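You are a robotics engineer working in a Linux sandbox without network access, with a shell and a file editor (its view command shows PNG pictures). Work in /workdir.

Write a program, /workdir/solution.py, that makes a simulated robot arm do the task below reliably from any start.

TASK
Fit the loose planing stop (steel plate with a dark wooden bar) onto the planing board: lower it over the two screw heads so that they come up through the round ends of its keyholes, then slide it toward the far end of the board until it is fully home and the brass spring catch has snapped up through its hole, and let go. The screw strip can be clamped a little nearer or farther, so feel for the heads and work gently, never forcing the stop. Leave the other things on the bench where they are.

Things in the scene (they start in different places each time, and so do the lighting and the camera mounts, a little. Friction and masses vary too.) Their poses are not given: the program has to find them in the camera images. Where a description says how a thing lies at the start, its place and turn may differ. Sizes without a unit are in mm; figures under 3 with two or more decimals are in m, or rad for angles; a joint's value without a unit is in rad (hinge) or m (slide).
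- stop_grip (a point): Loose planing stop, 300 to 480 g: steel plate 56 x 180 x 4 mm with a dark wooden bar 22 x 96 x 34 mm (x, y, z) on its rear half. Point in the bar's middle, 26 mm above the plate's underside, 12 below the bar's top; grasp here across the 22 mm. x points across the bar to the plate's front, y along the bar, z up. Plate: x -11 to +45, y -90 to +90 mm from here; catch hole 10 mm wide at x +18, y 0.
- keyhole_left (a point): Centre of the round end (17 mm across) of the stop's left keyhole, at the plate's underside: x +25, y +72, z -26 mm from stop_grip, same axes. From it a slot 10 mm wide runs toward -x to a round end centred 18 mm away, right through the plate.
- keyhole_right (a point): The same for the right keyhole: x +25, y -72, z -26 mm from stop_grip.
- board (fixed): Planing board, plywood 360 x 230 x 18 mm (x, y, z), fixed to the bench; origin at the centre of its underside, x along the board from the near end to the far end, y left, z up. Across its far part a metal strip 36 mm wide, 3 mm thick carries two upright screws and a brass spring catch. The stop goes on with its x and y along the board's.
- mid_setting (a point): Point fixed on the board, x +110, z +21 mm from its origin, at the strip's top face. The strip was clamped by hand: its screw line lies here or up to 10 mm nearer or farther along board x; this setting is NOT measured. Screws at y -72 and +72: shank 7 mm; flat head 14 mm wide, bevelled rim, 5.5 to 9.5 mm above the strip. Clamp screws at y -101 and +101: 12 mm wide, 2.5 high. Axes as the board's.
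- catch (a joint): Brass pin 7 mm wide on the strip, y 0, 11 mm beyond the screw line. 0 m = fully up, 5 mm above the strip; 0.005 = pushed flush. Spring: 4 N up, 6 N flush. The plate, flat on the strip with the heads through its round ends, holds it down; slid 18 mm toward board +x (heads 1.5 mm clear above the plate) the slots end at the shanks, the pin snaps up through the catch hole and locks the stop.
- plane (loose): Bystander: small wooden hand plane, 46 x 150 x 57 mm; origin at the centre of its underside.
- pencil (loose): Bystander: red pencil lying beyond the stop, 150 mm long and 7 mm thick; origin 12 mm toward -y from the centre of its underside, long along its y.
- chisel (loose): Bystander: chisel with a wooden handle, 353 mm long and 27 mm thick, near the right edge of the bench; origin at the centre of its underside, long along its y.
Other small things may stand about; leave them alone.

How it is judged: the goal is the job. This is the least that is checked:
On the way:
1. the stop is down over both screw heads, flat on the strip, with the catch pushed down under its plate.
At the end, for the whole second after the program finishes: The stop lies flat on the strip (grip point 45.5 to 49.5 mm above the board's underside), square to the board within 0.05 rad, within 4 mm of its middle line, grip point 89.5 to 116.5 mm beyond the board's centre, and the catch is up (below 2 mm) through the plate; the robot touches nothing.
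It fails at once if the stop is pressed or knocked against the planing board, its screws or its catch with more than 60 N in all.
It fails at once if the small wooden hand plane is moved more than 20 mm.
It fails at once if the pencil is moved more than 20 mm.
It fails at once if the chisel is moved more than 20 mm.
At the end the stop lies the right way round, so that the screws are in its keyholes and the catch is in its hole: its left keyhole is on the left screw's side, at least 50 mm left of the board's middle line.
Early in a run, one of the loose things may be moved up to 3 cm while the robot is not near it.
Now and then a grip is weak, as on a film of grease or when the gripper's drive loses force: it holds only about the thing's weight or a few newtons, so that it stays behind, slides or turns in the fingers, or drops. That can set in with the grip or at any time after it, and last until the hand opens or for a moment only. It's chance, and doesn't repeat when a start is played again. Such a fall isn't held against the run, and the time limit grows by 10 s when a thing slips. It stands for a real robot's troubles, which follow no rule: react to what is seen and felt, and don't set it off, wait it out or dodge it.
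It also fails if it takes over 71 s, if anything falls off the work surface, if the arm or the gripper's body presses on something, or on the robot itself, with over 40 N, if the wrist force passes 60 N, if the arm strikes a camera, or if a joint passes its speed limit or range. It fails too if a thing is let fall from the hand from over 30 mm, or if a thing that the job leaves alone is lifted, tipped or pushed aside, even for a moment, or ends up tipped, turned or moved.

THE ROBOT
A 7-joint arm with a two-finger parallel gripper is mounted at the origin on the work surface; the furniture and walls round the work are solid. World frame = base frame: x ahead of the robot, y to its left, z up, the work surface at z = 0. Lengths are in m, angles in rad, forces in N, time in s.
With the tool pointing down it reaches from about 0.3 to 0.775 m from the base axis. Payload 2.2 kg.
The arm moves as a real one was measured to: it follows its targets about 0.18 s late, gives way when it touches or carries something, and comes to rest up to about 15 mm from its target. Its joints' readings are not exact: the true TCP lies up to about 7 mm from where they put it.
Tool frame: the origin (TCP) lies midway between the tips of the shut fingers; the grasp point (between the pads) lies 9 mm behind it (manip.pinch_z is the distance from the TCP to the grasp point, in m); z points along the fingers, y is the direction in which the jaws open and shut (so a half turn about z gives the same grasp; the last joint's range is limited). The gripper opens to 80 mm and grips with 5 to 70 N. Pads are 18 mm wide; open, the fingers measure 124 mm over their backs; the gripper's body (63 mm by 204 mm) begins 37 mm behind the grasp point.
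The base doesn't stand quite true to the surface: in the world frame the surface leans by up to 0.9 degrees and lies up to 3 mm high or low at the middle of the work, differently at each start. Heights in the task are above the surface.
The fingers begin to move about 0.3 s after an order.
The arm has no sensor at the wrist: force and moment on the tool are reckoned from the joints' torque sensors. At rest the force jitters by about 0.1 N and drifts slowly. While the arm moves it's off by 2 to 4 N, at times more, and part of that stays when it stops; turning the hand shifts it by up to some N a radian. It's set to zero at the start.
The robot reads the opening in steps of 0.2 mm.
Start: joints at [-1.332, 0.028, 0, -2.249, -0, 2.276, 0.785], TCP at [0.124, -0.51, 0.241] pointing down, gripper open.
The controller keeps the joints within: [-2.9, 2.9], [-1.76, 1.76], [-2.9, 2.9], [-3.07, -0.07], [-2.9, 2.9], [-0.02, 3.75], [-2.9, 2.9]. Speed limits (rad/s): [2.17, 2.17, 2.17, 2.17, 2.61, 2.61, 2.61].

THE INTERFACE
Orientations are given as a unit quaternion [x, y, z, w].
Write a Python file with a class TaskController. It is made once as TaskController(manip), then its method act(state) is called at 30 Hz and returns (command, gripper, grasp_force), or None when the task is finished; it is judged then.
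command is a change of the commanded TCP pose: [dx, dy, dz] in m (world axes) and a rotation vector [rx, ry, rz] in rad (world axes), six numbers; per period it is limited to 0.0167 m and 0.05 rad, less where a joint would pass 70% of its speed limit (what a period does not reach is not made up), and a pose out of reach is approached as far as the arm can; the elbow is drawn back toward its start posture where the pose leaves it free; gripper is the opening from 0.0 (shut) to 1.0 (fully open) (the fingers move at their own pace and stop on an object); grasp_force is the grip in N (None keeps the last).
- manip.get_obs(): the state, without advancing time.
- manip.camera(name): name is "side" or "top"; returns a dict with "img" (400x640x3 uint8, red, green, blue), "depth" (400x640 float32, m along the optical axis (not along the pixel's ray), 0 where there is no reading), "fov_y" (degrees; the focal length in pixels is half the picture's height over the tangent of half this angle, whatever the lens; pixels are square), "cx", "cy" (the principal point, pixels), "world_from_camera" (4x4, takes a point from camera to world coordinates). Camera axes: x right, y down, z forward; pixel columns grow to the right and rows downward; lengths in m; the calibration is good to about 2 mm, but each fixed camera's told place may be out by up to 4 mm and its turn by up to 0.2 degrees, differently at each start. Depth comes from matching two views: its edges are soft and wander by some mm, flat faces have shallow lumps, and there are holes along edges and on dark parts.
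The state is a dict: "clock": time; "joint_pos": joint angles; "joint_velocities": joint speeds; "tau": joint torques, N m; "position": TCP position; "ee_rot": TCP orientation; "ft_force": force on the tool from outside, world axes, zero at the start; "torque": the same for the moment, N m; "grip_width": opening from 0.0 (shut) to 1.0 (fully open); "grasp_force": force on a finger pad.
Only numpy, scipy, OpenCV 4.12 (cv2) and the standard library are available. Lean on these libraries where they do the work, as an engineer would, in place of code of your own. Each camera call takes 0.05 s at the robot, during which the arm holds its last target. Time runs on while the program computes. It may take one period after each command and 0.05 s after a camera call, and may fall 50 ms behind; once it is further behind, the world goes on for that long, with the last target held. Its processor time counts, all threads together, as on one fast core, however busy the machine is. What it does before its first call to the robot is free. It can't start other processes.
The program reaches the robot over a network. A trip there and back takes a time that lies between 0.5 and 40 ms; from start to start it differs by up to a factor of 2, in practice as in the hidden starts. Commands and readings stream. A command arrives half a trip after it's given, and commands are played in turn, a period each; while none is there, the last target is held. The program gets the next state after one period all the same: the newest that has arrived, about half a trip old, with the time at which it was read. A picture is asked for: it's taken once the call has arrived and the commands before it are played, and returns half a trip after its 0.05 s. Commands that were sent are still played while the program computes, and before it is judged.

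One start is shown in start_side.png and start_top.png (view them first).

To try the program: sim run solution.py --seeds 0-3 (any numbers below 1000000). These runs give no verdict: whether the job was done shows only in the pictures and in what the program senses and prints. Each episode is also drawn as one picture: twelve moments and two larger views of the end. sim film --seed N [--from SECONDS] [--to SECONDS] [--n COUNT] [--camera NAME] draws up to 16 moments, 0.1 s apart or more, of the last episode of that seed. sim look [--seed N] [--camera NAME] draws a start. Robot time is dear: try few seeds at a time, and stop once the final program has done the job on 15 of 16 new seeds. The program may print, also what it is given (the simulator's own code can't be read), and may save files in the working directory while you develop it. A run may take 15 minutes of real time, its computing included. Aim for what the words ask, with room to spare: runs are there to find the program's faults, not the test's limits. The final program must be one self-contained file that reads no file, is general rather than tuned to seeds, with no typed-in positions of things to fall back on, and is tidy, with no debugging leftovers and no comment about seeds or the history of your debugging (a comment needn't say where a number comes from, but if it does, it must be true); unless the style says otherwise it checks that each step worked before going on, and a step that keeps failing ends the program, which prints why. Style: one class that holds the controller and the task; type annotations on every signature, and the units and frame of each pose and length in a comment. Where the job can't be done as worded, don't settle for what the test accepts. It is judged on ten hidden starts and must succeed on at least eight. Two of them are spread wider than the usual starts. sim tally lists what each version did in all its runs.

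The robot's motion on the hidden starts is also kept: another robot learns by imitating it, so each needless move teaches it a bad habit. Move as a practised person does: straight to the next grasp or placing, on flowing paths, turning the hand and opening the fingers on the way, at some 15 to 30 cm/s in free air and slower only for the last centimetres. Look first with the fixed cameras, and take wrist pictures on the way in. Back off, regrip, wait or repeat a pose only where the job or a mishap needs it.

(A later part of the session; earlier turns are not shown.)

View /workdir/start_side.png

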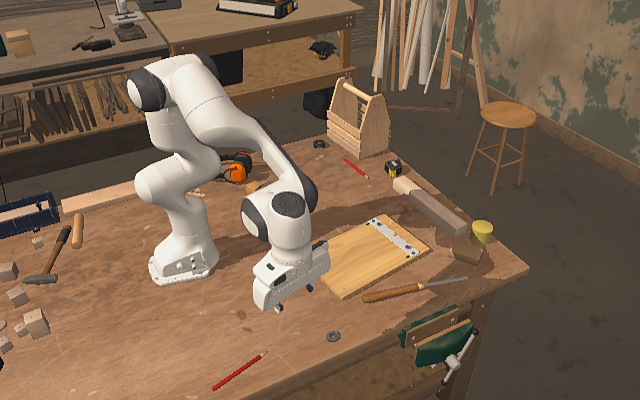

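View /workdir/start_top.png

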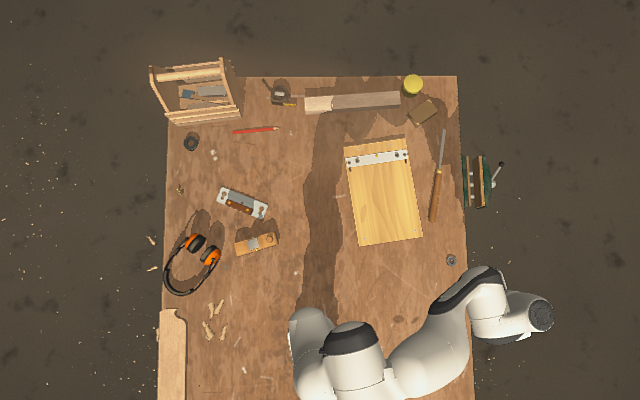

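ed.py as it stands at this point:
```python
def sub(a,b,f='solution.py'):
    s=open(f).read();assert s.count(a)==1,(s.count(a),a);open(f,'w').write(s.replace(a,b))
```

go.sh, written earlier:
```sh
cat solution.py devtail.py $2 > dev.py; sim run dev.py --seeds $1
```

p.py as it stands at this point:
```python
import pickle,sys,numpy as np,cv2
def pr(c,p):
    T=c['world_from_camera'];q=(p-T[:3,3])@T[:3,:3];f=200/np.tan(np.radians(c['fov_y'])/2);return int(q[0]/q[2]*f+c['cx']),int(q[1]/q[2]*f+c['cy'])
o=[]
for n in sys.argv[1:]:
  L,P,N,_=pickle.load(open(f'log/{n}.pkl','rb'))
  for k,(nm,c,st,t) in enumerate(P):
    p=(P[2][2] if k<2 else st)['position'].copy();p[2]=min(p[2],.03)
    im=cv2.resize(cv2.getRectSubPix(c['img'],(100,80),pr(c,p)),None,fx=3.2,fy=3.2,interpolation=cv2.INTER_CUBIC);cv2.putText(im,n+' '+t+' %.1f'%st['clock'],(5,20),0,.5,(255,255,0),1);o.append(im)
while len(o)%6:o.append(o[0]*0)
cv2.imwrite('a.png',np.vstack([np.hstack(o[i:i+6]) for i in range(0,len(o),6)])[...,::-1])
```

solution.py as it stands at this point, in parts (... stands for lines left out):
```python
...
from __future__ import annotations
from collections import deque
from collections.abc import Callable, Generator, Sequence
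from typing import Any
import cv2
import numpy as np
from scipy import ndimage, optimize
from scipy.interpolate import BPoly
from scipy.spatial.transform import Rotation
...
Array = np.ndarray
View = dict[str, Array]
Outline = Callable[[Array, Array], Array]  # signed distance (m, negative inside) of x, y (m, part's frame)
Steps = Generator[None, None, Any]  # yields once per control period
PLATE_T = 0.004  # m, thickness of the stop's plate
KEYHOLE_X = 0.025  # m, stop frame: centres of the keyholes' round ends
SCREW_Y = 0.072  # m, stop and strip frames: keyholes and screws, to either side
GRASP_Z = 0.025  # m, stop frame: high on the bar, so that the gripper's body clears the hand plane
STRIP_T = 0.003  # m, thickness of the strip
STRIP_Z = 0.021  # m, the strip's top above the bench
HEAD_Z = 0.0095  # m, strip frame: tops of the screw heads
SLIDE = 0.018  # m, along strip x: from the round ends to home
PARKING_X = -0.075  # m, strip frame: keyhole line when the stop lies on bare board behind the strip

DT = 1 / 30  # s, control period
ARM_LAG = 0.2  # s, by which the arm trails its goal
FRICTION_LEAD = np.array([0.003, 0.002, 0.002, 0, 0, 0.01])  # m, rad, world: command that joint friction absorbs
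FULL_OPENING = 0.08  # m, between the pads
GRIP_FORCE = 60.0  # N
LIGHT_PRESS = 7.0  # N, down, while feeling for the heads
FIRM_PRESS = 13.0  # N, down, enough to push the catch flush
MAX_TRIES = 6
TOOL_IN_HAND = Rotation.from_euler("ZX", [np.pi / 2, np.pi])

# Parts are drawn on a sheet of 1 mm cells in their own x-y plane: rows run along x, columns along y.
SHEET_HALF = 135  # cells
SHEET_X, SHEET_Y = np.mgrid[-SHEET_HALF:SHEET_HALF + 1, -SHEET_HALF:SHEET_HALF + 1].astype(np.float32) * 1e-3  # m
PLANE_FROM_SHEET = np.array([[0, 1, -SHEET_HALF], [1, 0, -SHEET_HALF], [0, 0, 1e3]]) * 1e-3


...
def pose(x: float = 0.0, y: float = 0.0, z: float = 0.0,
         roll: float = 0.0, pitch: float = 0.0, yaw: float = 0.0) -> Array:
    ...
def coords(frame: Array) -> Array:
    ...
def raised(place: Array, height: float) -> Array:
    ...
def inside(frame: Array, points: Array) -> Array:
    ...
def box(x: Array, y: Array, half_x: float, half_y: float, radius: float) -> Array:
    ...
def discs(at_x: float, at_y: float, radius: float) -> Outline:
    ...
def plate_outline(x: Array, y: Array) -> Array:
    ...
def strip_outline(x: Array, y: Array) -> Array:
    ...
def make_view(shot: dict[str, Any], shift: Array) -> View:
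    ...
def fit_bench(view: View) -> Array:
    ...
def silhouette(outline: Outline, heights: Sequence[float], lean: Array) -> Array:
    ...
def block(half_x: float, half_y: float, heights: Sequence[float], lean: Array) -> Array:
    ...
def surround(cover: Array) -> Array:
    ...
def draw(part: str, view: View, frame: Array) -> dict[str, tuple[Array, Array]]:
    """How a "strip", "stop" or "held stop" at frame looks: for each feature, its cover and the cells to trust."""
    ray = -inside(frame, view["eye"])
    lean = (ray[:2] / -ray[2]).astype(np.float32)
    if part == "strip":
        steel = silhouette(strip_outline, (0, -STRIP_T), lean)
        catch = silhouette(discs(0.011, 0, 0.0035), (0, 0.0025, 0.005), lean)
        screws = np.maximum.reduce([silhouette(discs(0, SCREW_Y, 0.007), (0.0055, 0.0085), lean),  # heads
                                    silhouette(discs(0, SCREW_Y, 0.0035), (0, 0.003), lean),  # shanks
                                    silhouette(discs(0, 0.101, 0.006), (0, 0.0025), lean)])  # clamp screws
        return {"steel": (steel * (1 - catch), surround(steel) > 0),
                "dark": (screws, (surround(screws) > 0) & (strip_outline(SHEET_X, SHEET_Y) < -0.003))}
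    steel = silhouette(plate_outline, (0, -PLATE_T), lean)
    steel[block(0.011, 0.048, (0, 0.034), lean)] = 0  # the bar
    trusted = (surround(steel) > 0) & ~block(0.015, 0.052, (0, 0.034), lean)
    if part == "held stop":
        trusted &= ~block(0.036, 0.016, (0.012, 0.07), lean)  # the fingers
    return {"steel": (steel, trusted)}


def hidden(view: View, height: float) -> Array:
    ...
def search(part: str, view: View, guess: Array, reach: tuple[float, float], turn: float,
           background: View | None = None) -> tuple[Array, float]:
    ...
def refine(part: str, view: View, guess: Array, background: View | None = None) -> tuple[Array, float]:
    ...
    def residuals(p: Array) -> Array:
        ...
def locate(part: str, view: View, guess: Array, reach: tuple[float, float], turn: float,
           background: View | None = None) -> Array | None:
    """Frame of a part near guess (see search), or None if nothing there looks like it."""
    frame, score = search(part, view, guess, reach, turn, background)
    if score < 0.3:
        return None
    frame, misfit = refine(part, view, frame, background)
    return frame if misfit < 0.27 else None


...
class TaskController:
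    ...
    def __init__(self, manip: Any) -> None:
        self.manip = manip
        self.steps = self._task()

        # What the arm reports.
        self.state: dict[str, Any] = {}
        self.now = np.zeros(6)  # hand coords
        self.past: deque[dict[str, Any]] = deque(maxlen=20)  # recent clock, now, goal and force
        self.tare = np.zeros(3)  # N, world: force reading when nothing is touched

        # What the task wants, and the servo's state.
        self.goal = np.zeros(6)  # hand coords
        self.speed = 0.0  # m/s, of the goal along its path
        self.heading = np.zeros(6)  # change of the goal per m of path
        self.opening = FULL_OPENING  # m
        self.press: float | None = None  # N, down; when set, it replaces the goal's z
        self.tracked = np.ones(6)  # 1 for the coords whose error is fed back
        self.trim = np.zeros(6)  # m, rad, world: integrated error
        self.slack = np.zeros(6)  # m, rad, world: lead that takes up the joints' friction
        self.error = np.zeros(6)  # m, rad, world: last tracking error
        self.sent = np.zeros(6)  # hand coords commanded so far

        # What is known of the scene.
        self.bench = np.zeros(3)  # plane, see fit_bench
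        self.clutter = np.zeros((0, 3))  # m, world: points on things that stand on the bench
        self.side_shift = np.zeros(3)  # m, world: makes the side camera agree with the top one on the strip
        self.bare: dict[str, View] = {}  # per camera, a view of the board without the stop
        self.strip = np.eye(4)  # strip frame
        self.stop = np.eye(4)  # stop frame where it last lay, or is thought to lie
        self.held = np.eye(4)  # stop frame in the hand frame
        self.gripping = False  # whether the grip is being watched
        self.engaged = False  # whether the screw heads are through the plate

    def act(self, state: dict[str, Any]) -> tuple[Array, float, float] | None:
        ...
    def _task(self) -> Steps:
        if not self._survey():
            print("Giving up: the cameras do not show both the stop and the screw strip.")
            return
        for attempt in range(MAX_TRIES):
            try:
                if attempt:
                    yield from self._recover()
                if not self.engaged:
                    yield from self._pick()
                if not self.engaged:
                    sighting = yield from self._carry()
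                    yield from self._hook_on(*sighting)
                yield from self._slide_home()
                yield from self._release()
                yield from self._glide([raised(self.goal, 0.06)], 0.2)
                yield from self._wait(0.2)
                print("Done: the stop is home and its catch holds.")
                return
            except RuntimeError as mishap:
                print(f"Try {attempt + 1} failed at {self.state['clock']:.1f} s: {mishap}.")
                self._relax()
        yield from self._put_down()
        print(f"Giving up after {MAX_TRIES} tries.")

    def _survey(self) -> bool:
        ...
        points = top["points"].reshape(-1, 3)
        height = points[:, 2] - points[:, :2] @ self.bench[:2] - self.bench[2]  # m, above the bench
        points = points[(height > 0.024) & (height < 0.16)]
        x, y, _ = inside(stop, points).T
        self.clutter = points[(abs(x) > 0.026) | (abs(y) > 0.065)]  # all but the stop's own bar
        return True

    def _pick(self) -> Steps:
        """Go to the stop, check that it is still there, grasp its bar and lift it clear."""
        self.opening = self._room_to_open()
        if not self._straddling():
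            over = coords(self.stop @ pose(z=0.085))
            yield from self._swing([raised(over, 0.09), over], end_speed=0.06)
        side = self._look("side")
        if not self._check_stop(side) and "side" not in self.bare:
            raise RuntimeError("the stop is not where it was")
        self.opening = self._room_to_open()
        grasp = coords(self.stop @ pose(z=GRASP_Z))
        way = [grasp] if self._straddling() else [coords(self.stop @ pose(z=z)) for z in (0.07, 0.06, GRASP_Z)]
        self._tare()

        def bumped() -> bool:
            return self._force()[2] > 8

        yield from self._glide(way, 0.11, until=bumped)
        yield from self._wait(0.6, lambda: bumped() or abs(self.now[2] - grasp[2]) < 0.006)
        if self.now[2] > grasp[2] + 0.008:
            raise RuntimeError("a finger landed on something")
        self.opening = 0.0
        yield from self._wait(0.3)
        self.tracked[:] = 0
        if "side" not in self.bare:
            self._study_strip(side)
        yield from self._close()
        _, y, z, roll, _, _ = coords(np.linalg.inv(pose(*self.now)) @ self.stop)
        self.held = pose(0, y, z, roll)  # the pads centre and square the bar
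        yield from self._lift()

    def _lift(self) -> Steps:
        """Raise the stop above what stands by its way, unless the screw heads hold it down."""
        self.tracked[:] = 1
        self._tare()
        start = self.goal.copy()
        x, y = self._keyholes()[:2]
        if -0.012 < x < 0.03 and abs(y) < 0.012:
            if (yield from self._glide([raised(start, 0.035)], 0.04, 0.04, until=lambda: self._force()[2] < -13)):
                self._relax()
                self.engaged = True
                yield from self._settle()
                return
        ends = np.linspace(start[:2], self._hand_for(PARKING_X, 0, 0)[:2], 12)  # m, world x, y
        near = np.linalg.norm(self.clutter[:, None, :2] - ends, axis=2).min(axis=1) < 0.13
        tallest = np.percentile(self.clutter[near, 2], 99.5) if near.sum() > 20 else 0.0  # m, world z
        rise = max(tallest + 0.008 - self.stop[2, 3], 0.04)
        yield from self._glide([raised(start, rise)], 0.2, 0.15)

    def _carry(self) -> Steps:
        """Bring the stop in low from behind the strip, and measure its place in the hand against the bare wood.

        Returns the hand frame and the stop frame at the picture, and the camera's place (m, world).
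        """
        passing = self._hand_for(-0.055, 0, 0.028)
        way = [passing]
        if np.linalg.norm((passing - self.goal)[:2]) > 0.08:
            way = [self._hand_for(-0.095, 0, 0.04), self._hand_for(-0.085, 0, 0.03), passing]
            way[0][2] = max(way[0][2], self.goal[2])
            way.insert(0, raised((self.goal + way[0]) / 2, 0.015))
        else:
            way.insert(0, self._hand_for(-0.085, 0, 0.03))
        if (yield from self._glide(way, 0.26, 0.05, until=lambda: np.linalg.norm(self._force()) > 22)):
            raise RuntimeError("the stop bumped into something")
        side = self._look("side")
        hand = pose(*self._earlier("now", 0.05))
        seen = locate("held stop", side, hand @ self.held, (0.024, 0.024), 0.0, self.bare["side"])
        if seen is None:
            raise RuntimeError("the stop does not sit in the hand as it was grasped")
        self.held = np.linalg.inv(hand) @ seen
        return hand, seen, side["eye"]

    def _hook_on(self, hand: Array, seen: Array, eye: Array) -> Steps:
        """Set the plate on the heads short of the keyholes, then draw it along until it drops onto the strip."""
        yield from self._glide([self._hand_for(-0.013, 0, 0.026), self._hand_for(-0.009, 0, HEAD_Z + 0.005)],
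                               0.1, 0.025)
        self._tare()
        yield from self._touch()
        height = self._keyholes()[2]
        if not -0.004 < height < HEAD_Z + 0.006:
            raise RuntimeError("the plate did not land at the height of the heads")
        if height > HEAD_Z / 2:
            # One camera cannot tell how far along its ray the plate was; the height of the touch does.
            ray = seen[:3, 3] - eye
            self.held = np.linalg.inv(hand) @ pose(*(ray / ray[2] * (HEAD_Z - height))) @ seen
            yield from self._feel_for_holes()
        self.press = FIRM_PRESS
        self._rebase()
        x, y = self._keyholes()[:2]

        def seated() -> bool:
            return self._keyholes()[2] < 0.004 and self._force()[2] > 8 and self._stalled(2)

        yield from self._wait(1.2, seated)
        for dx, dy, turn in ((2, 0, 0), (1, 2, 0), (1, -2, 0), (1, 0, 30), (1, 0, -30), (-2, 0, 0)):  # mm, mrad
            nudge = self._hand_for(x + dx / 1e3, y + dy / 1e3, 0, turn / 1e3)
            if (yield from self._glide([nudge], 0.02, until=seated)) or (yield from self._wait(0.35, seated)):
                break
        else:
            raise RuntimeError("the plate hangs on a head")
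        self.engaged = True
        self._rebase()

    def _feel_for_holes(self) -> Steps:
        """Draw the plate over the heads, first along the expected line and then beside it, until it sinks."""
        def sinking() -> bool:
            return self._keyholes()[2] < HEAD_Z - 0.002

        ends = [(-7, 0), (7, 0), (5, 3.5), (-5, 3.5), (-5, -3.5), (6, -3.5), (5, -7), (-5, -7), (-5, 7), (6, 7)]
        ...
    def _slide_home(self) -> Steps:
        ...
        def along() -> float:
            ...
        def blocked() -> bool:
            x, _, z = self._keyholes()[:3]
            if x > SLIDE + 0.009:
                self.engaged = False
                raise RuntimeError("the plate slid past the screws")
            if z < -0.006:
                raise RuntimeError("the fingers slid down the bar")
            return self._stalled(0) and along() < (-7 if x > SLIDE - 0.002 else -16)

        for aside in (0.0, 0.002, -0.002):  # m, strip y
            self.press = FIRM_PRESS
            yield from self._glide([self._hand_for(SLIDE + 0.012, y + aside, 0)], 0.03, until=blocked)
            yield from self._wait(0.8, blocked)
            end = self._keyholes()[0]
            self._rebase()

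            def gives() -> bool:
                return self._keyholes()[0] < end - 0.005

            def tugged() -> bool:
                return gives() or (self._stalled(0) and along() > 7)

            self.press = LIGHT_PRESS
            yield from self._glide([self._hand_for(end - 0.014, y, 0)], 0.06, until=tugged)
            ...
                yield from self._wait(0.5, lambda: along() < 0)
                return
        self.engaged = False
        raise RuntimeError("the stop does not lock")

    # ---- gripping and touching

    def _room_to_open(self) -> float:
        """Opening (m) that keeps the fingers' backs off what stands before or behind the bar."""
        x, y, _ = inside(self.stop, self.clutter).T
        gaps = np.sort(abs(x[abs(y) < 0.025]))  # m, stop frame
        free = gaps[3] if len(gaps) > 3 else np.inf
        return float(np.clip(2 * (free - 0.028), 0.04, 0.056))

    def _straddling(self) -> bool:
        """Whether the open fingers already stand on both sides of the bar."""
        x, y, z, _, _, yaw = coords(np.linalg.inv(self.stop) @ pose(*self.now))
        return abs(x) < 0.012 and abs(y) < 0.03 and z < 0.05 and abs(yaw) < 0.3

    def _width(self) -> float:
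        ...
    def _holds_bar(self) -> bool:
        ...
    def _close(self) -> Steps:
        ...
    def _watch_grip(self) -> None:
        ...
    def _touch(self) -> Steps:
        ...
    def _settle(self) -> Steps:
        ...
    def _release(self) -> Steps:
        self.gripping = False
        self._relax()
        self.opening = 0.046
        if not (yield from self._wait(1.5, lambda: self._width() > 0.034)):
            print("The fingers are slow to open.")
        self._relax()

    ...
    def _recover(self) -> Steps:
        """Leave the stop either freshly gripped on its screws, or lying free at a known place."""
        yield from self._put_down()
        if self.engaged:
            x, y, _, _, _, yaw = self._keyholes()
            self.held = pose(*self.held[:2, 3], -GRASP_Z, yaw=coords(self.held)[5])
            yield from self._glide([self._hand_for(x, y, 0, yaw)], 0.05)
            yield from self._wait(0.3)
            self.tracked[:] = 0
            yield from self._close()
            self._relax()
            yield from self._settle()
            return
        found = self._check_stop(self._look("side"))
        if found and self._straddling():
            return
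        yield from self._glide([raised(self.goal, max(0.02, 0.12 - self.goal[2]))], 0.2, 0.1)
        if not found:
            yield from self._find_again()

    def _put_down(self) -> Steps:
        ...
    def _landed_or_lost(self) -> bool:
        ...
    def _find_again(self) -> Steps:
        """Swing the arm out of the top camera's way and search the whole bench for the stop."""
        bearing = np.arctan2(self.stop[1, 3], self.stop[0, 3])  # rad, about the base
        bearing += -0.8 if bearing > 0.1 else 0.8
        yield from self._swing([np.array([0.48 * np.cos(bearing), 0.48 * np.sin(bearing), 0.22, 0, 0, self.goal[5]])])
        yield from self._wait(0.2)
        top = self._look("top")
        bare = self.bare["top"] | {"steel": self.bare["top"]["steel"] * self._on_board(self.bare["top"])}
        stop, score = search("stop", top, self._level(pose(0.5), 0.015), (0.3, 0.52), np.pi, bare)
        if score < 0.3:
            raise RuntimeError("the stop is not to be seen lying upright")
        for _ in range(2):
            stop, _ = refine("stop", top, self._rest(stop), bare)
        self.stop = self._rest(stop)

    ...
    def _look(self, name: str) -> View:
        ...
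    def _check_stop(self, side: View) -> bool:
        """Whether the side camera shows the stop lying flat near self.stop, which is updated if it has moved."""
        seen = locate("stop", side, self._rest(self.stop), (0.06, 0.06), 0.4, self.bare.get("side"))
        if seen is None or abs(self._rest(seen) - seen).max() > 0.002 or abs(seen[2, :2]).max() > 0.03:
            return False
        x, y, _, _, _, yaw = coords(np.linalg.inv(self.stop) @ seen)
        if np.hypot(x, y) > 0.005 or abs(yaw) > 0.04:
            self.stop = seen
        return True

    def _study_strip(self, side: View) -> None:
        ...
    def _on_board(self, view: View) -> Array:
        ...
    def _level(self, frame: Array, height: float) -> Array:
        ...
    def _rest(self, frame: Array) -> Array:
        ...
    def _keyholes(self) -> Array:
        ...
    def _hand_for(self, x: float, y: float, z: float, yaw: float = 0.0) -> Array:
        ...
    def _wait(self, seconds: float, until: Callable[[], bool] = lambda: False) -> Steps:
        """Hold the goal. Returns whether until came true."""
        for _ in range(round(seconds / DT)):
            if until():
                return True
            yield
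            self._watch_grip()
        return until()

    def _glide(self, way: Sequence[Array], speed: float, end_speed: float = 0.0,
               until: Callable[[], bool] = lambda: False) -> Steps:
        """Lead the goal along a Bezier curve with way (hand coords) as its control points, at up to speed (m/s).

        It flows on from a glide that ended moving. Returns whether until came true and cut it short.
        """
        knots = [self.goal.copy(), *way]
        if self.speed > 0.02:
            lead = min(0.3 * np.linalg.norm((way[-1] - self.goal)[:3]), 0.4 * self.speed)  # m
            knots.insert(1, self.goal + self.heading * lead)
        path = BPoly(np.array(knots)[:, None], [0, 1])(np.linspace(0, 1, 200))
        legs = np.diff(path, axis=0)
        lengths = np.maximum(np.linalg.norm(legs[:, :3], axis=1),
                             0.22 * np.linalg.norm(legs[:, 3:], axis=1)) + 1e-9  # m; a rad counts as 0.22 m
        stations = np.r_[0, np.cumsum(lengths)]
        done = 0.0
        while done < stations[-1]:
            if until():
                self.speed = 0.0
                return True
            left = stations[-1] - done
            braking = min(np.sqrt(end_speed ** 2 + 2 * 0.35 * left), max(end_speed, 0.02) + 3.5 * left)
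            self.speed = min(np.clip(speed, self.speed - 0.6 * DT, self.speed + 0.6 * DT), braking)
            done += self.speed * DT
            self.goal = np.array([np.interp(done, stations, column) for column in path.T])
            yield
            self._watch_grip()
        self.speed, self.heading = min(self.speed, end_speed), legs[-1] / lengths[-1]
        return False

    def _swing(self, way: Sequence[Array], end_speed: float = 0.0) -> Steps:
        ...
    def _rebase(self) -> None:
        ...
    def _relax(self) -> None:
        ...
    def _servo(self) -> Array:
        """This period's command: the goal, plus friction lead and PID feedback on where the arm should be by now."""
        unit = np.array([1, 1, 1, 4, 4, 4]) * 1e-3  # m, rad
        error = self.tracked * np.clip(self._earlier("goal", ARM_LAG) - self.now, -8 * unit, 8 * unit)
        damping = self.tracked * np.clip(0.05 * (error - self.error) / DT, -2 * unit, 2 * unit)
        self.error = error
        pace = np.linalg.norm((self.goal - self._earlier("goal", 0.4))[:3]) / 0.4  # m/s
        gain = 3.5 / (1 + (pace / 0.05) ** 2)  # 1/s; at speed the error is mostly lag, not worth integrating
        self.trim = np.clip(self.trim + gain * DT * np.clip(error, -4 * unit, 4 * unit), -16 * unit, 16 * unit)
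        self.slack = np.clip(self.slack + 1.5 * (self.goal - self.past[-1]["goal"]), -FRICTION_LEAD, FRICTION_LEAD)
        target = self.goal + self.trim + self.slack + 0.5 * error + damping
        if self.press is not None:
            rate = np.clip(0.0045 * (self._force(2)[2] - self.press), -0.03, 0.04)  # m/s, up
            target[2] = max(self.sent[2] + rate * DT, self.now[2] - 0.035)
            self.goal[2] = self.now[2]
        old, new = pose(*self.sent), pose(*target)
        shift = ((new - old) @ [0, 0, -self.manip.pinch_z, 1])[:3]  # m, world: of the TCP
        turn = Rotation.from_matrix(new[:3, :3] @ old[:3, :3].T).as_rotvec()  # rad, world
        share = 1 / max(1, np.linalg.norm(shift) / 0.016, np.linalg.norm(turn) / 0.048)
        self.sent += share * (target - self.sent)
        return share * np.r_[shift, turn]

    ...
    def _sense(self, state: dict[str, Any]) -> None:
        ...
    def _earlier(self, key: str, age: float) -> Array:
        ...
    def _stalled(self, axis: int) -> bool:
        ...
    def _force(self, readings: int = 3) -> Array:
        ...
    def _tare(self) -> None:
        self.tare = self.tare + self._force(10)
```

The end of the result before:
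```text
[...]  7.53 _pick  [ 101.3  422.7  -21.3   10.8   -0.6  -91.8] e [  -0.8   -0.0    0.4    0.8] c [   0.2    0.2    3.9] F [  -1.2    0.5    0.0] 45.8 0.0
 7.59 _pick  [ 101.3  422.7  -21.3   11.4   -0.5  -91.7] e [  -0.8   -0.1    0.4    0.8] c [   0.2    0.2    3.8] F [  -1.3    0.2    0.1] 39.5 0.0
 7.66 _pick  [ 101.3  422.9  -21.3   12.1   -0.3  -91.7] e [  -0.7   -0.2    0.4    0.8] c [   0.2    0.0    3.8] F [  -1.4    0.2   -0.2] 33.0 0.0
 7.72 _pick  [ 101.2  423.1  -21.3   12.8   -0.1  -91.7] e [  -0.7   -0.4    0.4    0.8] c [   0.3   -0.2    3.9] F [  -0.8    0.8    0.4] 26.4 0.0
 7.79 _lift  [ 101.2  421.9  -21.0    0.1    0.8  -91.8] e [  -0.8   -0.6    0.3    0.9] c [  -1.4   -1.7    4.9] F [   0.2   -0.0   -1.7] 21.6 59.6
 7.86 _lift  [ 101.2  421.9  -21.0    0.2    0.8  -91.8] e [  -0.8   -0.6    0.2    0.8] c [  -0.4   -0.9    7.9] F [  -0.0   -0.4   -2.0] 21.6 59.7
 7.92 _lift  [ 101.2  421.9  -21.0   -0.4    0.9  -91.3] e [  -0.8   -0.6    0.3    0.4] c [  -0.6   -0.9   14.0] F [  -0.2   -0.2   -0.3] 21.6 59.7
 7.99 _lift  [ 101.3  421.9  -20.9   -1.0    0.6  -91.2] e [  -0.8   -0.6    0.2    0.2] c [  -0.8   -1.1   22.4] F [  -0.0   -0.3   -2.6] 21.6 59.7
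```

```bash
cd /workdir; python3 - <<'E'
from ed import sub
sub("FIRM_PRESS = 13.0","FIRM_PRESS = 15.0")
sub("self._force()[2] > 8 and self._stalled(2)","self._force()[2] > 0.75 * FIRM_PRESS and self._stalled(2)")
sub("0.0045 * (self._force(2)","0.006 * (self._force(2)")
sub("else -16)","else -13)")
sub("end - 0.014, y, 0)], 0.06","end - 0.022, y, 0)], 0.06")
sub("    if score < 0.3:\n        return None","    if score < MIN_SCORE:\n        return None")
sub("        if score < 0.3:\n","        if score < MIN_SCORE:\n")
sub("MAX_TRIES = 6\n","MAX_TRIES = 6\nMIN_SCORE = 0.25  # of a template match, see search\n")
sub("yield from self._pick()\n","yield from self._pick(recheck=attempt == 0)\n")
sub('''                self._relax()
        yield from self._put_down()''','''                if self.speed * np.hypot(*self.heading[:2]) < 0.1:  # a swing through free air may flow on
                    self._relax()
        yield from self._put_down()''')
sub('''    def _pick(self) -> Steps:
        """Go to the stop, check that it is still there, grasp its bar and lift it clear."""
        self.opening = self._room_to_open()
        if not self._straddling():
            over = coords(self.stop @ pose(z=0.085))
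            yield from self._swing([raised(over, 0.09), over], end_speed=0.06)
        side = self._look("side")
        if not self._check_stop(side) and "side" not in self.bare:
            raise RuntimeError("the stop is not where it was")
''','''    def _pick(self, recheck: bool) -> Steps:
        """Go to the stop, grasp its bar and lift it clear. With recheck, see on the way in whether it was moved."""
        self.opening = self._room_to_open()
        over = coords(self.stop @ pose(z=0.085))
        if np.linalg.norm((over - self.goal)[:2]) > 0.06:
            yield from self._swing([raised(over, 0.09), over], end_speed=0.06)
        side = self._look("side") if "side" not in self.bare else None
        if recheck and not self._check_stop(side):
            raise RuntimeError("the stop is not where it was")
''')
sub('''            raise RuntimeError("a finger landed on something")''','''            self.extra_opening += 0.008
            raise RuntimeError("a finger landed on something")''')
sub('''        if "side" not in self.bare:
            self._study_strip(side)''','''        if side:
            self._study_strip(side)''')
sub("0.04, 0.056))","0.04, 0.056)) + min(self.extra_opening, 0.016)")
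sub('''        self.gripping = False  # whether''','''        self.extra_opening = 0.0  # m, added after a finger has landed on the bar
        self.gripping = False  # whether''')
sub("and z < 0.05 and","and z < 0.037 and")
sub("way.insert(0, self._hand_for(-0.085, 0, 0.03))","way.insert(0, self._hand_for(PARKING_X, 0, 0.03))")
sub('''        yield from self._glide([self._hand_for(-0.013, 0, 0.026), self._hand_for(-0.009, 0, HEAD_Z + 0.005)],
                               0.1, 0.025)
        self._tare()
''','''        self._tare()
        yield from self._glide([self._hand_for(-0.013, 0, 0.026), self._hand_for(-0.009, 0, HEAD_Z + 0.005)],
                               0.1, 0.025, until=lambda: self._force()[2] > LIGHT_PRESS)
''')
sub("self._force(10)","self._force(14)")
sub("self.opening = 0.046","self.opening = 0.042")
sub('''        yield from self._glide([raised(self.goal, max(0.02, 0.12 - self.goal[2]))], 0.2, 0.1)
''','''        clear = self.stop[2, 3] + 0.06 if found else 0.12  # m, world z of the hand
        yield from self._glide([raised(self.goal, max(0.0, clear - self.goal[2]))], 0.2, 0.0 if found else 0.1)
''')
sub('''                    self._tare()
                    yield from self._glide([raised(self.goal, 0.008), level, level], 0.15, 0.05,
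''','''                    speed = 0.2 if np.linalg.norm((place - self.now)[:2]) > 0.12 else 0.07  # m/s
                    self._tare()
                    yield from self._glide([raised(self.goal, 0.008), level, level], speed, 0.05,
''')
sub('''        seen = locate("stop", side, self._rest''','''        part = "held stop" if self._straddling() else "stop"
        seen = locate(part, side, self._rest''')
sub('''        """Hold the goal. Returns whether until came true."""
''','''        """Hold the goal. Returns whether until came true."""
        self.speed = 0.0
''')
sub('''            self.goal = np.array([np.interp(done, stations, column) for column in path.T])
''','''            self.goal = np.array([np.interp(done, stations, column) for column in path.T])
            leg = min(np.searchsorted(stations, done), len(legs)) - 1
            self.heading = legs[leg] / lengths[leg]
''')
sub("self.speed, self.heading = min(self.speed, end_speed), legs[-1] / lengths[-1]","self.speed = min(self.speed, end_speed)")
E
cat > clr.py <<'E'
import sys,glob,pickle
from solution import *
np.set_printoptions(precision=1,suppress=True)
# clearance of gripper boxes and carried plate to what the first top picture shows
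for n in sys.argv[1:]:
    L,P,N,X=pickle.load(open(f'log/{n}.pkl','rb'));v=make_view(P[0][1],np.zeros(3));p=v['points'].reshape(-1,3)
    b=X['bench'];h=p[:,2]-p[:,:2]@b[:2]-b[2];p=p[(h>.024)&(h<.3)&(p[:,0]>.2)&(p[:,1]>-.1)]
    x,y,_=inside(N[0][3],p).T;p=p[(abs(x)>.026)|(abs(y)>.065)];q=inside(X['strip'],p);p=p[~((abs(q[:,1])<.125)&(abs(q[:,0]+.11)<.19))]
    def d(q,c,hh):return np.sort(np.linalg.norm(np.maximum(abs(q-c)-hh,0),axis=1))[2]*1e3
    o=[]
    for l in L[::2]:
        if l['tag'] not in('_pick','_lift','_carry'):continue
        q=inside(pose(*l['now']),p);w=l['grip_width']*.04+.022
        o.append([d(q,[0,0,.087],[.102,.032,.05]),d(q,[0,0,.014],[w,.012,.023]),d(q,[.017,0,-.027],[.028,.09,.002]) if l['tag']!='_pick' else 999])
    print(n,'body, fingers, plate',np.min(o,0))
E
python3 clr.py 28737 24820 27299 26336 25471 25967 25264 24927; python3 p.py 26336 24820 25967
```

View /workdir/a.png

```text
28737 body, fingers, plate [ 67.2 101.8 150.8]
24820 body, fingers, plate [ 0.  40.6 77.5]
27299 body, fingers, plate [ 72.1 100.5 132.7]
26336 body, fingers, plate [ 2.7  4.3 30.2]
25471 body, fingers, plate [ 92.4 138.6 136. ]
25967 body, fingers, plate [22.9 62.9 93.8]
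25264 body, fingers, plate [ 95.  137.6 144.9]
24927 body, fingers, plate [ 64.7 100.8 144.2]
```

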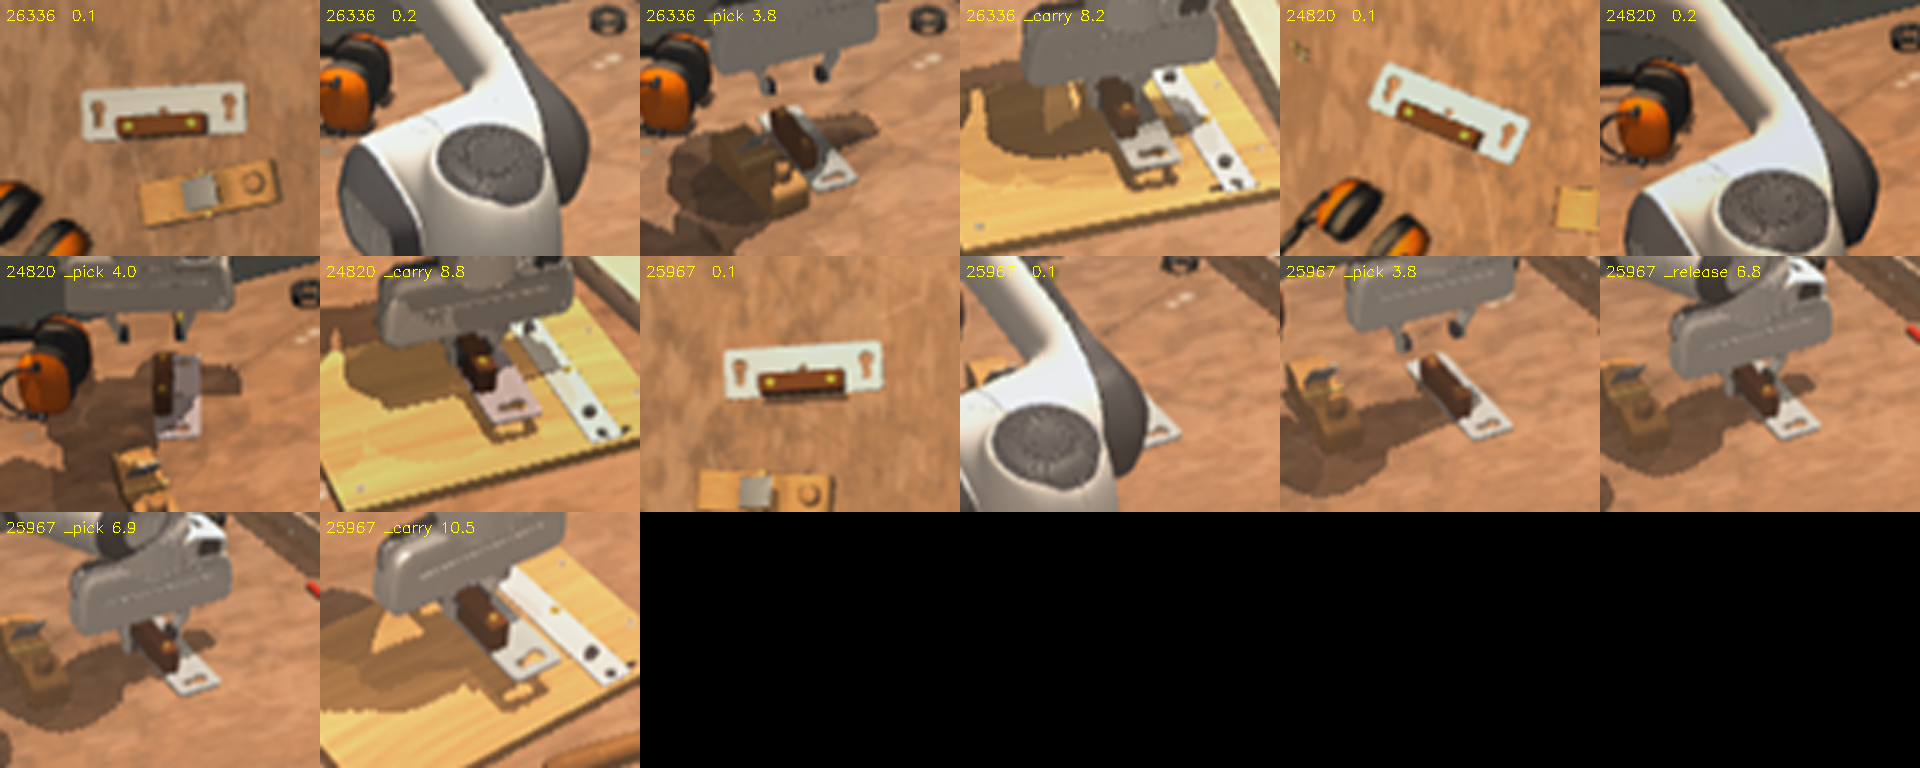

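```bash
cd /workdir; python3 - <<'E'
from ed import sub
s=open('solution.py').read()
a=s.index('    def _room_to_open');b=s.index('    def _straddling')
s=s[:a]+'''    def _plan_grasp(self) -> Array:
        """Hand frame on the bar, as near its middle as the things around allow. Also sets the opening to suit."""
        points = inside(self.stop @ pose(z=GRASP_Z), self.clutter)
        x, y, z = points[np.hypot(points[:, 0], points[:, 1]) < 0.16].T  # m, from the middle grasp

        def least(distances: Array) -> float:
            """Smallest distance (m), leaving out a few stray points."""
            return np.sort(np.r_[distances, [1.0] * 4])[3]

        def rooms(along: float) -> tuple[float, float]:
            """Room (m) around the gripper's body, and from the bar's middle to what stands by the fingers."""
            body = np.hypot(np.maximum(box(x, y - along, 0.102, 0.032, 0), 0), np.maximum(0.037 - z, 0))
            return least(body), least(abs(x[abs(y - along) < 0.022]))

        def merit(along: float) -> float:
            body, fingers = rooms(along)
            return min(body, 0.018) + min(fingers, 0.056) - 0.15 * abs(along)

        best = max(np.linspace(-0.028, 0.028, 9), key=merit)  # m, stop y
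        self.opening = np.clip(2 * (rooms(best)[1] - 0.026), 0.042, 0.056) + min(self.extra_opening, 0.016)
        return self.stop @ pose(0, best, GRASP_Z)

'''+s[b:]
open('solution.py','w').write(s)
sub('''        self.opening = self._room_to_open()
        over = coords(self.stop @ pose(z=0.085))
''','''        over = coords(self._plan_grasp() @ pose(z=0.06))
''')
sub('''        self.opening = self._room_to_open()
        grasp = coords(self.stop @ pose(z=GRASP_Z))
        way = [grasp] if self._straddling() else [coords(self.stop @ pose(z=z)) for z in (0.07, 0.06, GRASP_Z)]
''','''        target = self._plan_grasp()
        grasp = coords(target)
        way = [grasp] if self._straddling() else [coords(target @ pose(z=z)) for z in (0.045, 0.035, 0)]
''')
sub("abs(y) < 0.03 and z","abs(y) < 0.04 and z")
sub("block(0.036, 0.016,","block(0.036, 0.038,")
E
cat > fault.py <<'E'

# fault injection (development only); FAULTS is set by the caller
class TaskController(TaskController):
    mode=None;t0=None;fired=False
    def act(s,st):
        key=int(abs(s.pics[0][1]['world_from_camera'][0,3])*1e5) if s.pics else 0
        kind,cond=FAULTS.get(key,(None,None))
        if kind and not s.fired and s.gripping and cond(s,s._keyholes()*1e3):
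            s.fired=True;s.mode=kind;s.t0=st['clock'];print('FAULT',kind,st['clock'],s._keyholes()*1e3)
        if s.mode and s.opening>0:s.mode=None
        if s.mode=='drop' and st['clock']>s.t0+.6:s.mode=None
        if s.mode=='silent' and st['clock']>s.t0+.75:s.mode=None
        if s.fired and kind=='silent' and st['clock']<s.t0+1.6: st=dict(st,grasp_force=60.,grip_width=.27)
        r=super().act(st)
        if r is None or not s.mode:return r
        if s.mode=='drop':return r[0],.33,5.
        if s.mode=='silent':return r[0],.277,5.
        return r[0],r[1],5.
E
cat > f1.py <<'E'
FAULTS={28737:('drop',lambda s,w:s.tag=='_carry' and w[1]<215),
24820:('drop',lambda s,w:s.tag=='_hook_on' and w[0]>-45),
27299:('weak',lambda s,w:s.tag=='_carry' and w[1]<350),
26336:('weak',lambda s,w:s.tag=='_feel_for_holes' and w[2]<7)}
E
sh go.sh 4-7 "fault.py f1.py"
```

```text
seed 4: ran (23.76 s, 0.28 s of it while the program computed)
  peaks (forces smoothed over 0.04 s; joint_speed as a share of its limit): {'wrist_N': 17.24, 'joint_speed': 0.26}
  printed:
    0.17 _pick  stop [ 507.1  170.3    2.5   -4.9   10.8 -322.2] op 80 s:strip 0.79 r:strip 0.16 s:stop 0.78 r:stop 0.08 s:strip 0.83 r:strip 0.18
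    5.33 _lift  stop [ 525.6  167.1    2.3   -4.9   10.8 -324.1] op 0 s:stop 0.80 r:stop 0.13 s:strip 0.84 r:strip 0.17 r:strip 0.17
    5.69 _carry  held [  0.0   1.5 -25.0   7.7   0.0   0.0] strip [ 570.6 -270.6 -250.6] [-3.2  0.7]
    FAULT drop 6.7917 [-108.2  214.4   41.5   -4.2   11.3  -37.6]
    Try 1 failed at 6.9 s: the grip is weak.
    6.86 _recover [-105.8  187.0   39.9   -3.8   11.2  -34.1]
    7.86 _release [-81.0   3.3  49.2  -6.9  -5.7   2.1]
    8.95 _find_again [-78.5   4.8  49.6  -6.9  -7.8  15.2] s:stop 0.19
    11.24 _pick  stop [ 461.3 -140.3   22.5   -4.9   10.8 -288.7] op 42 s:stop 0.76 r:stop 0.07 r:stop 0.07
    14.62 _lift  stop [ 461.3 -140.3   22.5   -4.9   10.8 -288.7] op 0
    14.98 _carry  held [  0.0   0.5 -26.3  -1.2   0.0   0.0] strip [ 570.6 -270.6 -250.6] [-3.2  0.7]
    15.92 _hook_on [-72.5   2.7  22.4  -1.0  -1.3   5.9] held [ -9.8   2.7 -26.3  -1.2   0.0  -0.6] s:held  0.51 r:held  0.11
    17.28 _feel_for_holes [-5.8  0.4  9.5  1.6 -1.3 10.9] held [ -9.7   3.0 -26.6  -1.2   0.0  -0.6]
    18.78 _slide_home [-0.8  0.7 -0.0  5.2  0.6 -3.3]
           [19.2  0.0  0.1  2.0  6.4  0.7] [-6.9  3.4 15.8]
           [ 15.6   0.5   0.5  -1.6 -15.2  -0.4] [ 9.2 -1.0  5.0]
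    20.85 _release [16.4  0.9  0.4  1.0  6.5  0.2]
    Done: the stop is home and its catch holds.
    log 28737
seed 5: ran (28.1 s, 0.44 s of it while the program computed)
  peaks (forces smoothed over 0.04 s; joint_speed as a share of its limit): {'wrist_N': 21.95, 'joint_speed': 0.32}
  printed:
    0.16 _pick  stop [ 408.3  312.1    6.4   13.0   -0.4 -402.0] op 80 s:strip 0.76 r:strip 0.16 s:stop 0.71 r:stop 0.08 s:strip 0.82 r:strip 0.17
    5.64 _lift  stop [ 408.3  312.1    6.4   13.0   -0.4 -402.0] op 0 s:stop 0.78 r:stop 0.11 s:strip 0.84 r:strip 0.16 r:strip 0.16
    6.24 _carry  held [  0.0  14.5 -24.9   4.7   0.0   0.0] strip [ 653.2 -211.6 -129.9] [-2.9 -5.3]
    8.83 _hook_on [-70.9   5.1  25.7 -11.9   1.0  -3.6] held [ -8.7  19.7 -24.9   4.7   0.0   4.7] s:held  0.46 r:held  0.11
    FAULT drop 9.3333 [-41.9   4.9  27.2  -5.9  -0.7   5.2]
    Try 1 failed at 9.4 s: the grip is weak.
    9.40 _recover [-31.2   4.0  25.9  -4.7  -1.0   7.6]
    10.43 _release [-73.5   0.4  28.2   4.8   2.9 -19.3]
    11.68 _find_again [-67.2   1.2  38.2  11.3  -4.2 -18.9] s:stop 0.32 r:stop 0.15
    14.17 _pick  stop [ 605.9 -200.6   20.3  -26.2 -233.1 -168.2] op 42 s:stop 0.48 r:stop 0.17 r:stop 0.13
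    18.71 _lift  stop [ 605.9 -200.6   20.3  -26.2 -233.1 -168.2] op 0
    19.07 _carry  held [  0.0   0.4 -26.1  -6.1   0.0   0.0] strip [ 653.2 -211.6 -129.9] [-2.9 -5.3]
    19.63 _hook_on [-75.6  -2.7  25.3  10.4 -25.7  23.2] held [-12.9  -1.7 -26.1  -6.1   0.0   3.4] s:held  0.40 r:held  0.21
    20.77 _feel_for_holes [-3.3  5.3  9.3  3.8 -8.5  7.2] held [-10.3   3.9 -31.7  -6.1   0.0   3.4]
    22.23 _slide_home [-1.5  2.4 -4.2 -5.3 -0.9 -0.2]
           [16.6  1.9 -4.5 -6.6 19.2  4.6] [-12.3   2.0  18.4]
           [ 12.9   2.5  -5.1 -14.5 -15.1   1.8] [ 6.7 -4.4  6.1]
    25.20 _release [ 14.7   2.4  -4.4 -10.6  19.0   0.5]
    Done: the stop is home and its catch holds.
    log 24820
seed 6: ran (19.85 s, 0.2 s of it while the program computed)
  peaks (forces smoothed over 0.04 s; joint_speed as a share of its limit): {'wrist_N': 16.83, 'joint_speed': 0.29}
  printed:
    0.15 _pick  stop [500.1 320.6   5.6  -2.8   9.8 -69.0] op 80 s:strip 0.81 r:strip 0.15 s:stop 0.78 r:stop 0.08 s:strip 0.86 r:strip 0.14
    5.83 _lift  stop [527.2 322.1   5.3  -2.8   9.8 -77.0] op 0 s:stop 0.76 r:stop 0.10 s:strip 0.86 r:strip 0.14 r:strip 0.14
    6.20 _carry  held [  0.0  -0.5 -24.4   3.5   0.0   0.0] strip [ 565.5 -210.0  -78.9] [-3.3 -2.8]
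    FAULT weak 7.2 [-63.6 348.9  45.5  -5.7  11.2  -2.1]
    Try 1 failed at 7.2 s: the grip is weak.
    7.23 _recover [-64.9 331.2  45.3  -5.2  11.0  -2.4]
    10.27 _release [-76.1   0.8  -1.6   0.8  -0.6  12.5]
    10.85 _pick  stop [ 464.9 -201.4   25.4   -2.8    9.8  -66.4] op 42 s:held  0.50 r:held  0.11
    11.55 _lift  stop [ 464.9 -201.4   25.4   -2.8    9.8  -66.4] op 0
    11.92 _carry  held [  0.0  -0.3 -25.7  -3.5   0.0   0.0] strip [ 565.5 -210.0  -78.9] [-3.3 -2.8]
    12.29 _hook_on [-67.9  -0.4  28.2   4.5  -8.6  10.6] held [ -2.5  -1.0 -25.7  -3.5   0.0   2.0] s:held  0.52 r:held  0.12
    13.59 _feel_for_holes [-8.2 -0.3  9.5  1.3 -2.4  0.9] held [ -2.3  -0.7 -26.0  -3.5   0.0   2.0]
    14.86 _slide_home [-0.4  1.4 -0.0 -1.0  3.4  0.8]
           [20.3  0.4 -0.0 -2.5  8.3  3.6] [-7.0  2.2 15.2]
           [ 16.4   1.3   0.3  -9.7 -16.3   3.8] [10.3 -0.3  4.2]
    16.99 _release [17.5  1.8  0.1 -3.5  3.9  1.2]
    Done: the stop is home and its catch holds.
    log 27299
seed 7: ran (55.48 s, 1.08 s of it while the program computed)
  peaks (forces smoothed over 0.04 s; joint_speed as a share of its limit): {'wrist_N': 33.09, 'joint_speed': 0.3}
  printed:
    0.16 _pick  stop [408.9 243.8   5.0  10.8 -10.8  30.1] op 80 s:strip 0.81 r:strip 0.14 s:stop 0.74 r:stop 0.11 s:strip 0.83 r:strip 0.18
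    5.55 _lift  stop [397.0 237.6   4.8  10.8 -10.8  38.0] op 0 s:stop 0.72 r:stop 0.14 s:strip 0.83 r:strip 0.18 r:strip 0.18
    6.15 _carry  held [  0.0 -27.3 -25.1   7.8   0.0   0.0] strip [ 666.0 -226.4 -164.1] [ 5.1 -3.2]
    8.53 _hook_on [-65.4   0.7  25.3 -12.6   1.8 -20.6] held [ -1.3 -25.1 -25.1   7.8   0.0   0.5] s:held  0.60 r:held  0.11
    9.67 _feel_for_holes [ -5.6   2.0   9.5   2.4  -3.7 -11.8] held [ -0.6 -23.4 -26.5   7.8   0.0   0.5]
    FAULT weak 10.5667 [-0.5 -0.5  5.5  4.0  0.2  1.1]
    Try 1 failed at 10.6 s: the grip is weak.
    10.63 _recover [ 0.1 -0.5  1.6  5.5  2.7  0.8]
    11.47 _release [-31.6  -5.0   7.0   2.6   4.9   0.4]
    12.56 _find_again [-30.9  -0.0  39.1  10.6   8.6  18.9] s:held  0.31 r:held  0.23
    15.01 _pick  stop [ 616.9 -227.3   21.7    3.7  -54.3  140.3] op 42 s:stop 0.53 r:stop 0.12 r:stop 0.09
    18.78 _lift  stop [ 616.9 -227.3   21.7    3.7  -54.3  140.3] op 0
    19.15 _carry  held [  0.0   6.3 -26.5  -4.0   0.0   0.0] strip [ 666.0 -226.4 -164.1] [ 5.1 -3.2]
    Try 2 failed at 19.4 s: the stop bumped into something.
    19.42 _recover [-23.2  -5.0  13.1   1.8 -47.3 264.6]
    19.72 _release [-22.5  -3.5   9.0  -2.3 -58.7 253.4]
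    20.87 _find_again [-18.2   0.0  41.7   5.1 -68.5 269.3] s:held  0.23
    23.42 _pick  stop [ 616.5 -227.4   21.7    3.6  -52.6  151.2] op 42 s:stop 0.54 r:stop 0.09 r:stop 0.09
    27.16 _lift  stop [ 616.5 -227.4   21.7    3.6  -52.6  151.2] op 0
    27.52 _carry  held [  0.0   6.2 -26.5  -4.6   0.0   0.0] strip [ 666.0 -226.4 -164.1] [ 5.1 -3.2]
    Try 3 failed at 27.8 s: the stop bumped into something.
    27.82 _recover [-23.5  -5.7  14.0  -0.5 -47.0 260.5]
    28.16 _release [-23.2  -3.5   8.5  -5.4 -58.9 260.7]
    29.32 _find_again [-19.0   0.3  41.2   2.7 -66.8 277.1] s:held  0.27 r:held  0.14
    31.87 _pick  stop [ 615.9 -227.7   21.7    4.0  -52.6  160.1] op 42 s:stop 0.56 r:stop 0.09 r:stop 0.09
    35.65 _lift  stop [ 615.9 -227.7   21.7    4.0  -52.6  160.1] op 0
    36.02 _carry  held [  0.0   6.1 -26.5  -4.6   0.0   0.0] strip [ 666.0 -226.4 -164.1] [ 5.1 -3.2]
    Try 4 failed at 36.3 s: the stop bumped into something.
    36.28 _recover [-24.2  -5.2  13.2   0.6 -45.3 282.6]
    36.62 _release [-24.0  -3.4   8.0  -3.8 -55.0 284.2]
    37.77 _find_again [-20.1   0.6  40.8   3.9 -62.6 301.7] s:held  0.26 r:held  0.13
    40.33 _pick  stop [ 615.8 -227.3   21.7    4.2  -52.6  164.3] op 42 s:stop 0.56 r:stop 0.09 r:stop 0.09
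    44.09 _lift  stop [ 615.8 -227.3   21.7    4.2  -52.6  164.3] op 0
    44.46 _carry  held [  0.0   6.1 -26.5  -4.7   0.0   0.0] strip [ 666.0 -226.4 -164.1] [ 5.1 -3.2]
    Try 5 failed at 44.8 s: the stop bumped into something.
    44.76 _recover [-24.1  -5.7  14.2   0.0 -46.9 272.1]
    45.09 _release [-23.7  -3.6   8.9  -4.9 -58.5 270.3]
    46.29 _find_again [-19.5  -0.1  41.6   2.7 -66.9 287.0] s:held  0.26 r:held  0.14
    48.84 _pick  stop [ 615.5 -227.7   21.7    4.1  -52.6  161.3] op 42 s:stop 0.55 r:stop 0.09 r:stop 0.09
    52.60 _lift  stop [ 615.5 -227.7   21.7    4.1  -52.6  161.3] op 0
    52.97 _carry  held [  0.0   6.2 -26.5  -4.5   0.0   0.0] strip [ 666.0 -226.4 -164.1] [ 5.1 -3.2]
    Try 6 failed at 53.2 s: the stop bumped into something.
    53.53 _release [-23.3  -3.3   8.9  -3.8 -56.5 270.9]
    Giving up after 6 tries.
    log 26336
seed 4 drawn, picture: /workdir/pics/film_26_4.png
seed 5 drawn, picture: /workdir/pics/film_26_5.png
seed 6 drawn, picture: /workdir/pics/film_26_6.png
seed 7 drawn, picture: /workdir/pics/film_26_7.png
4 run
```

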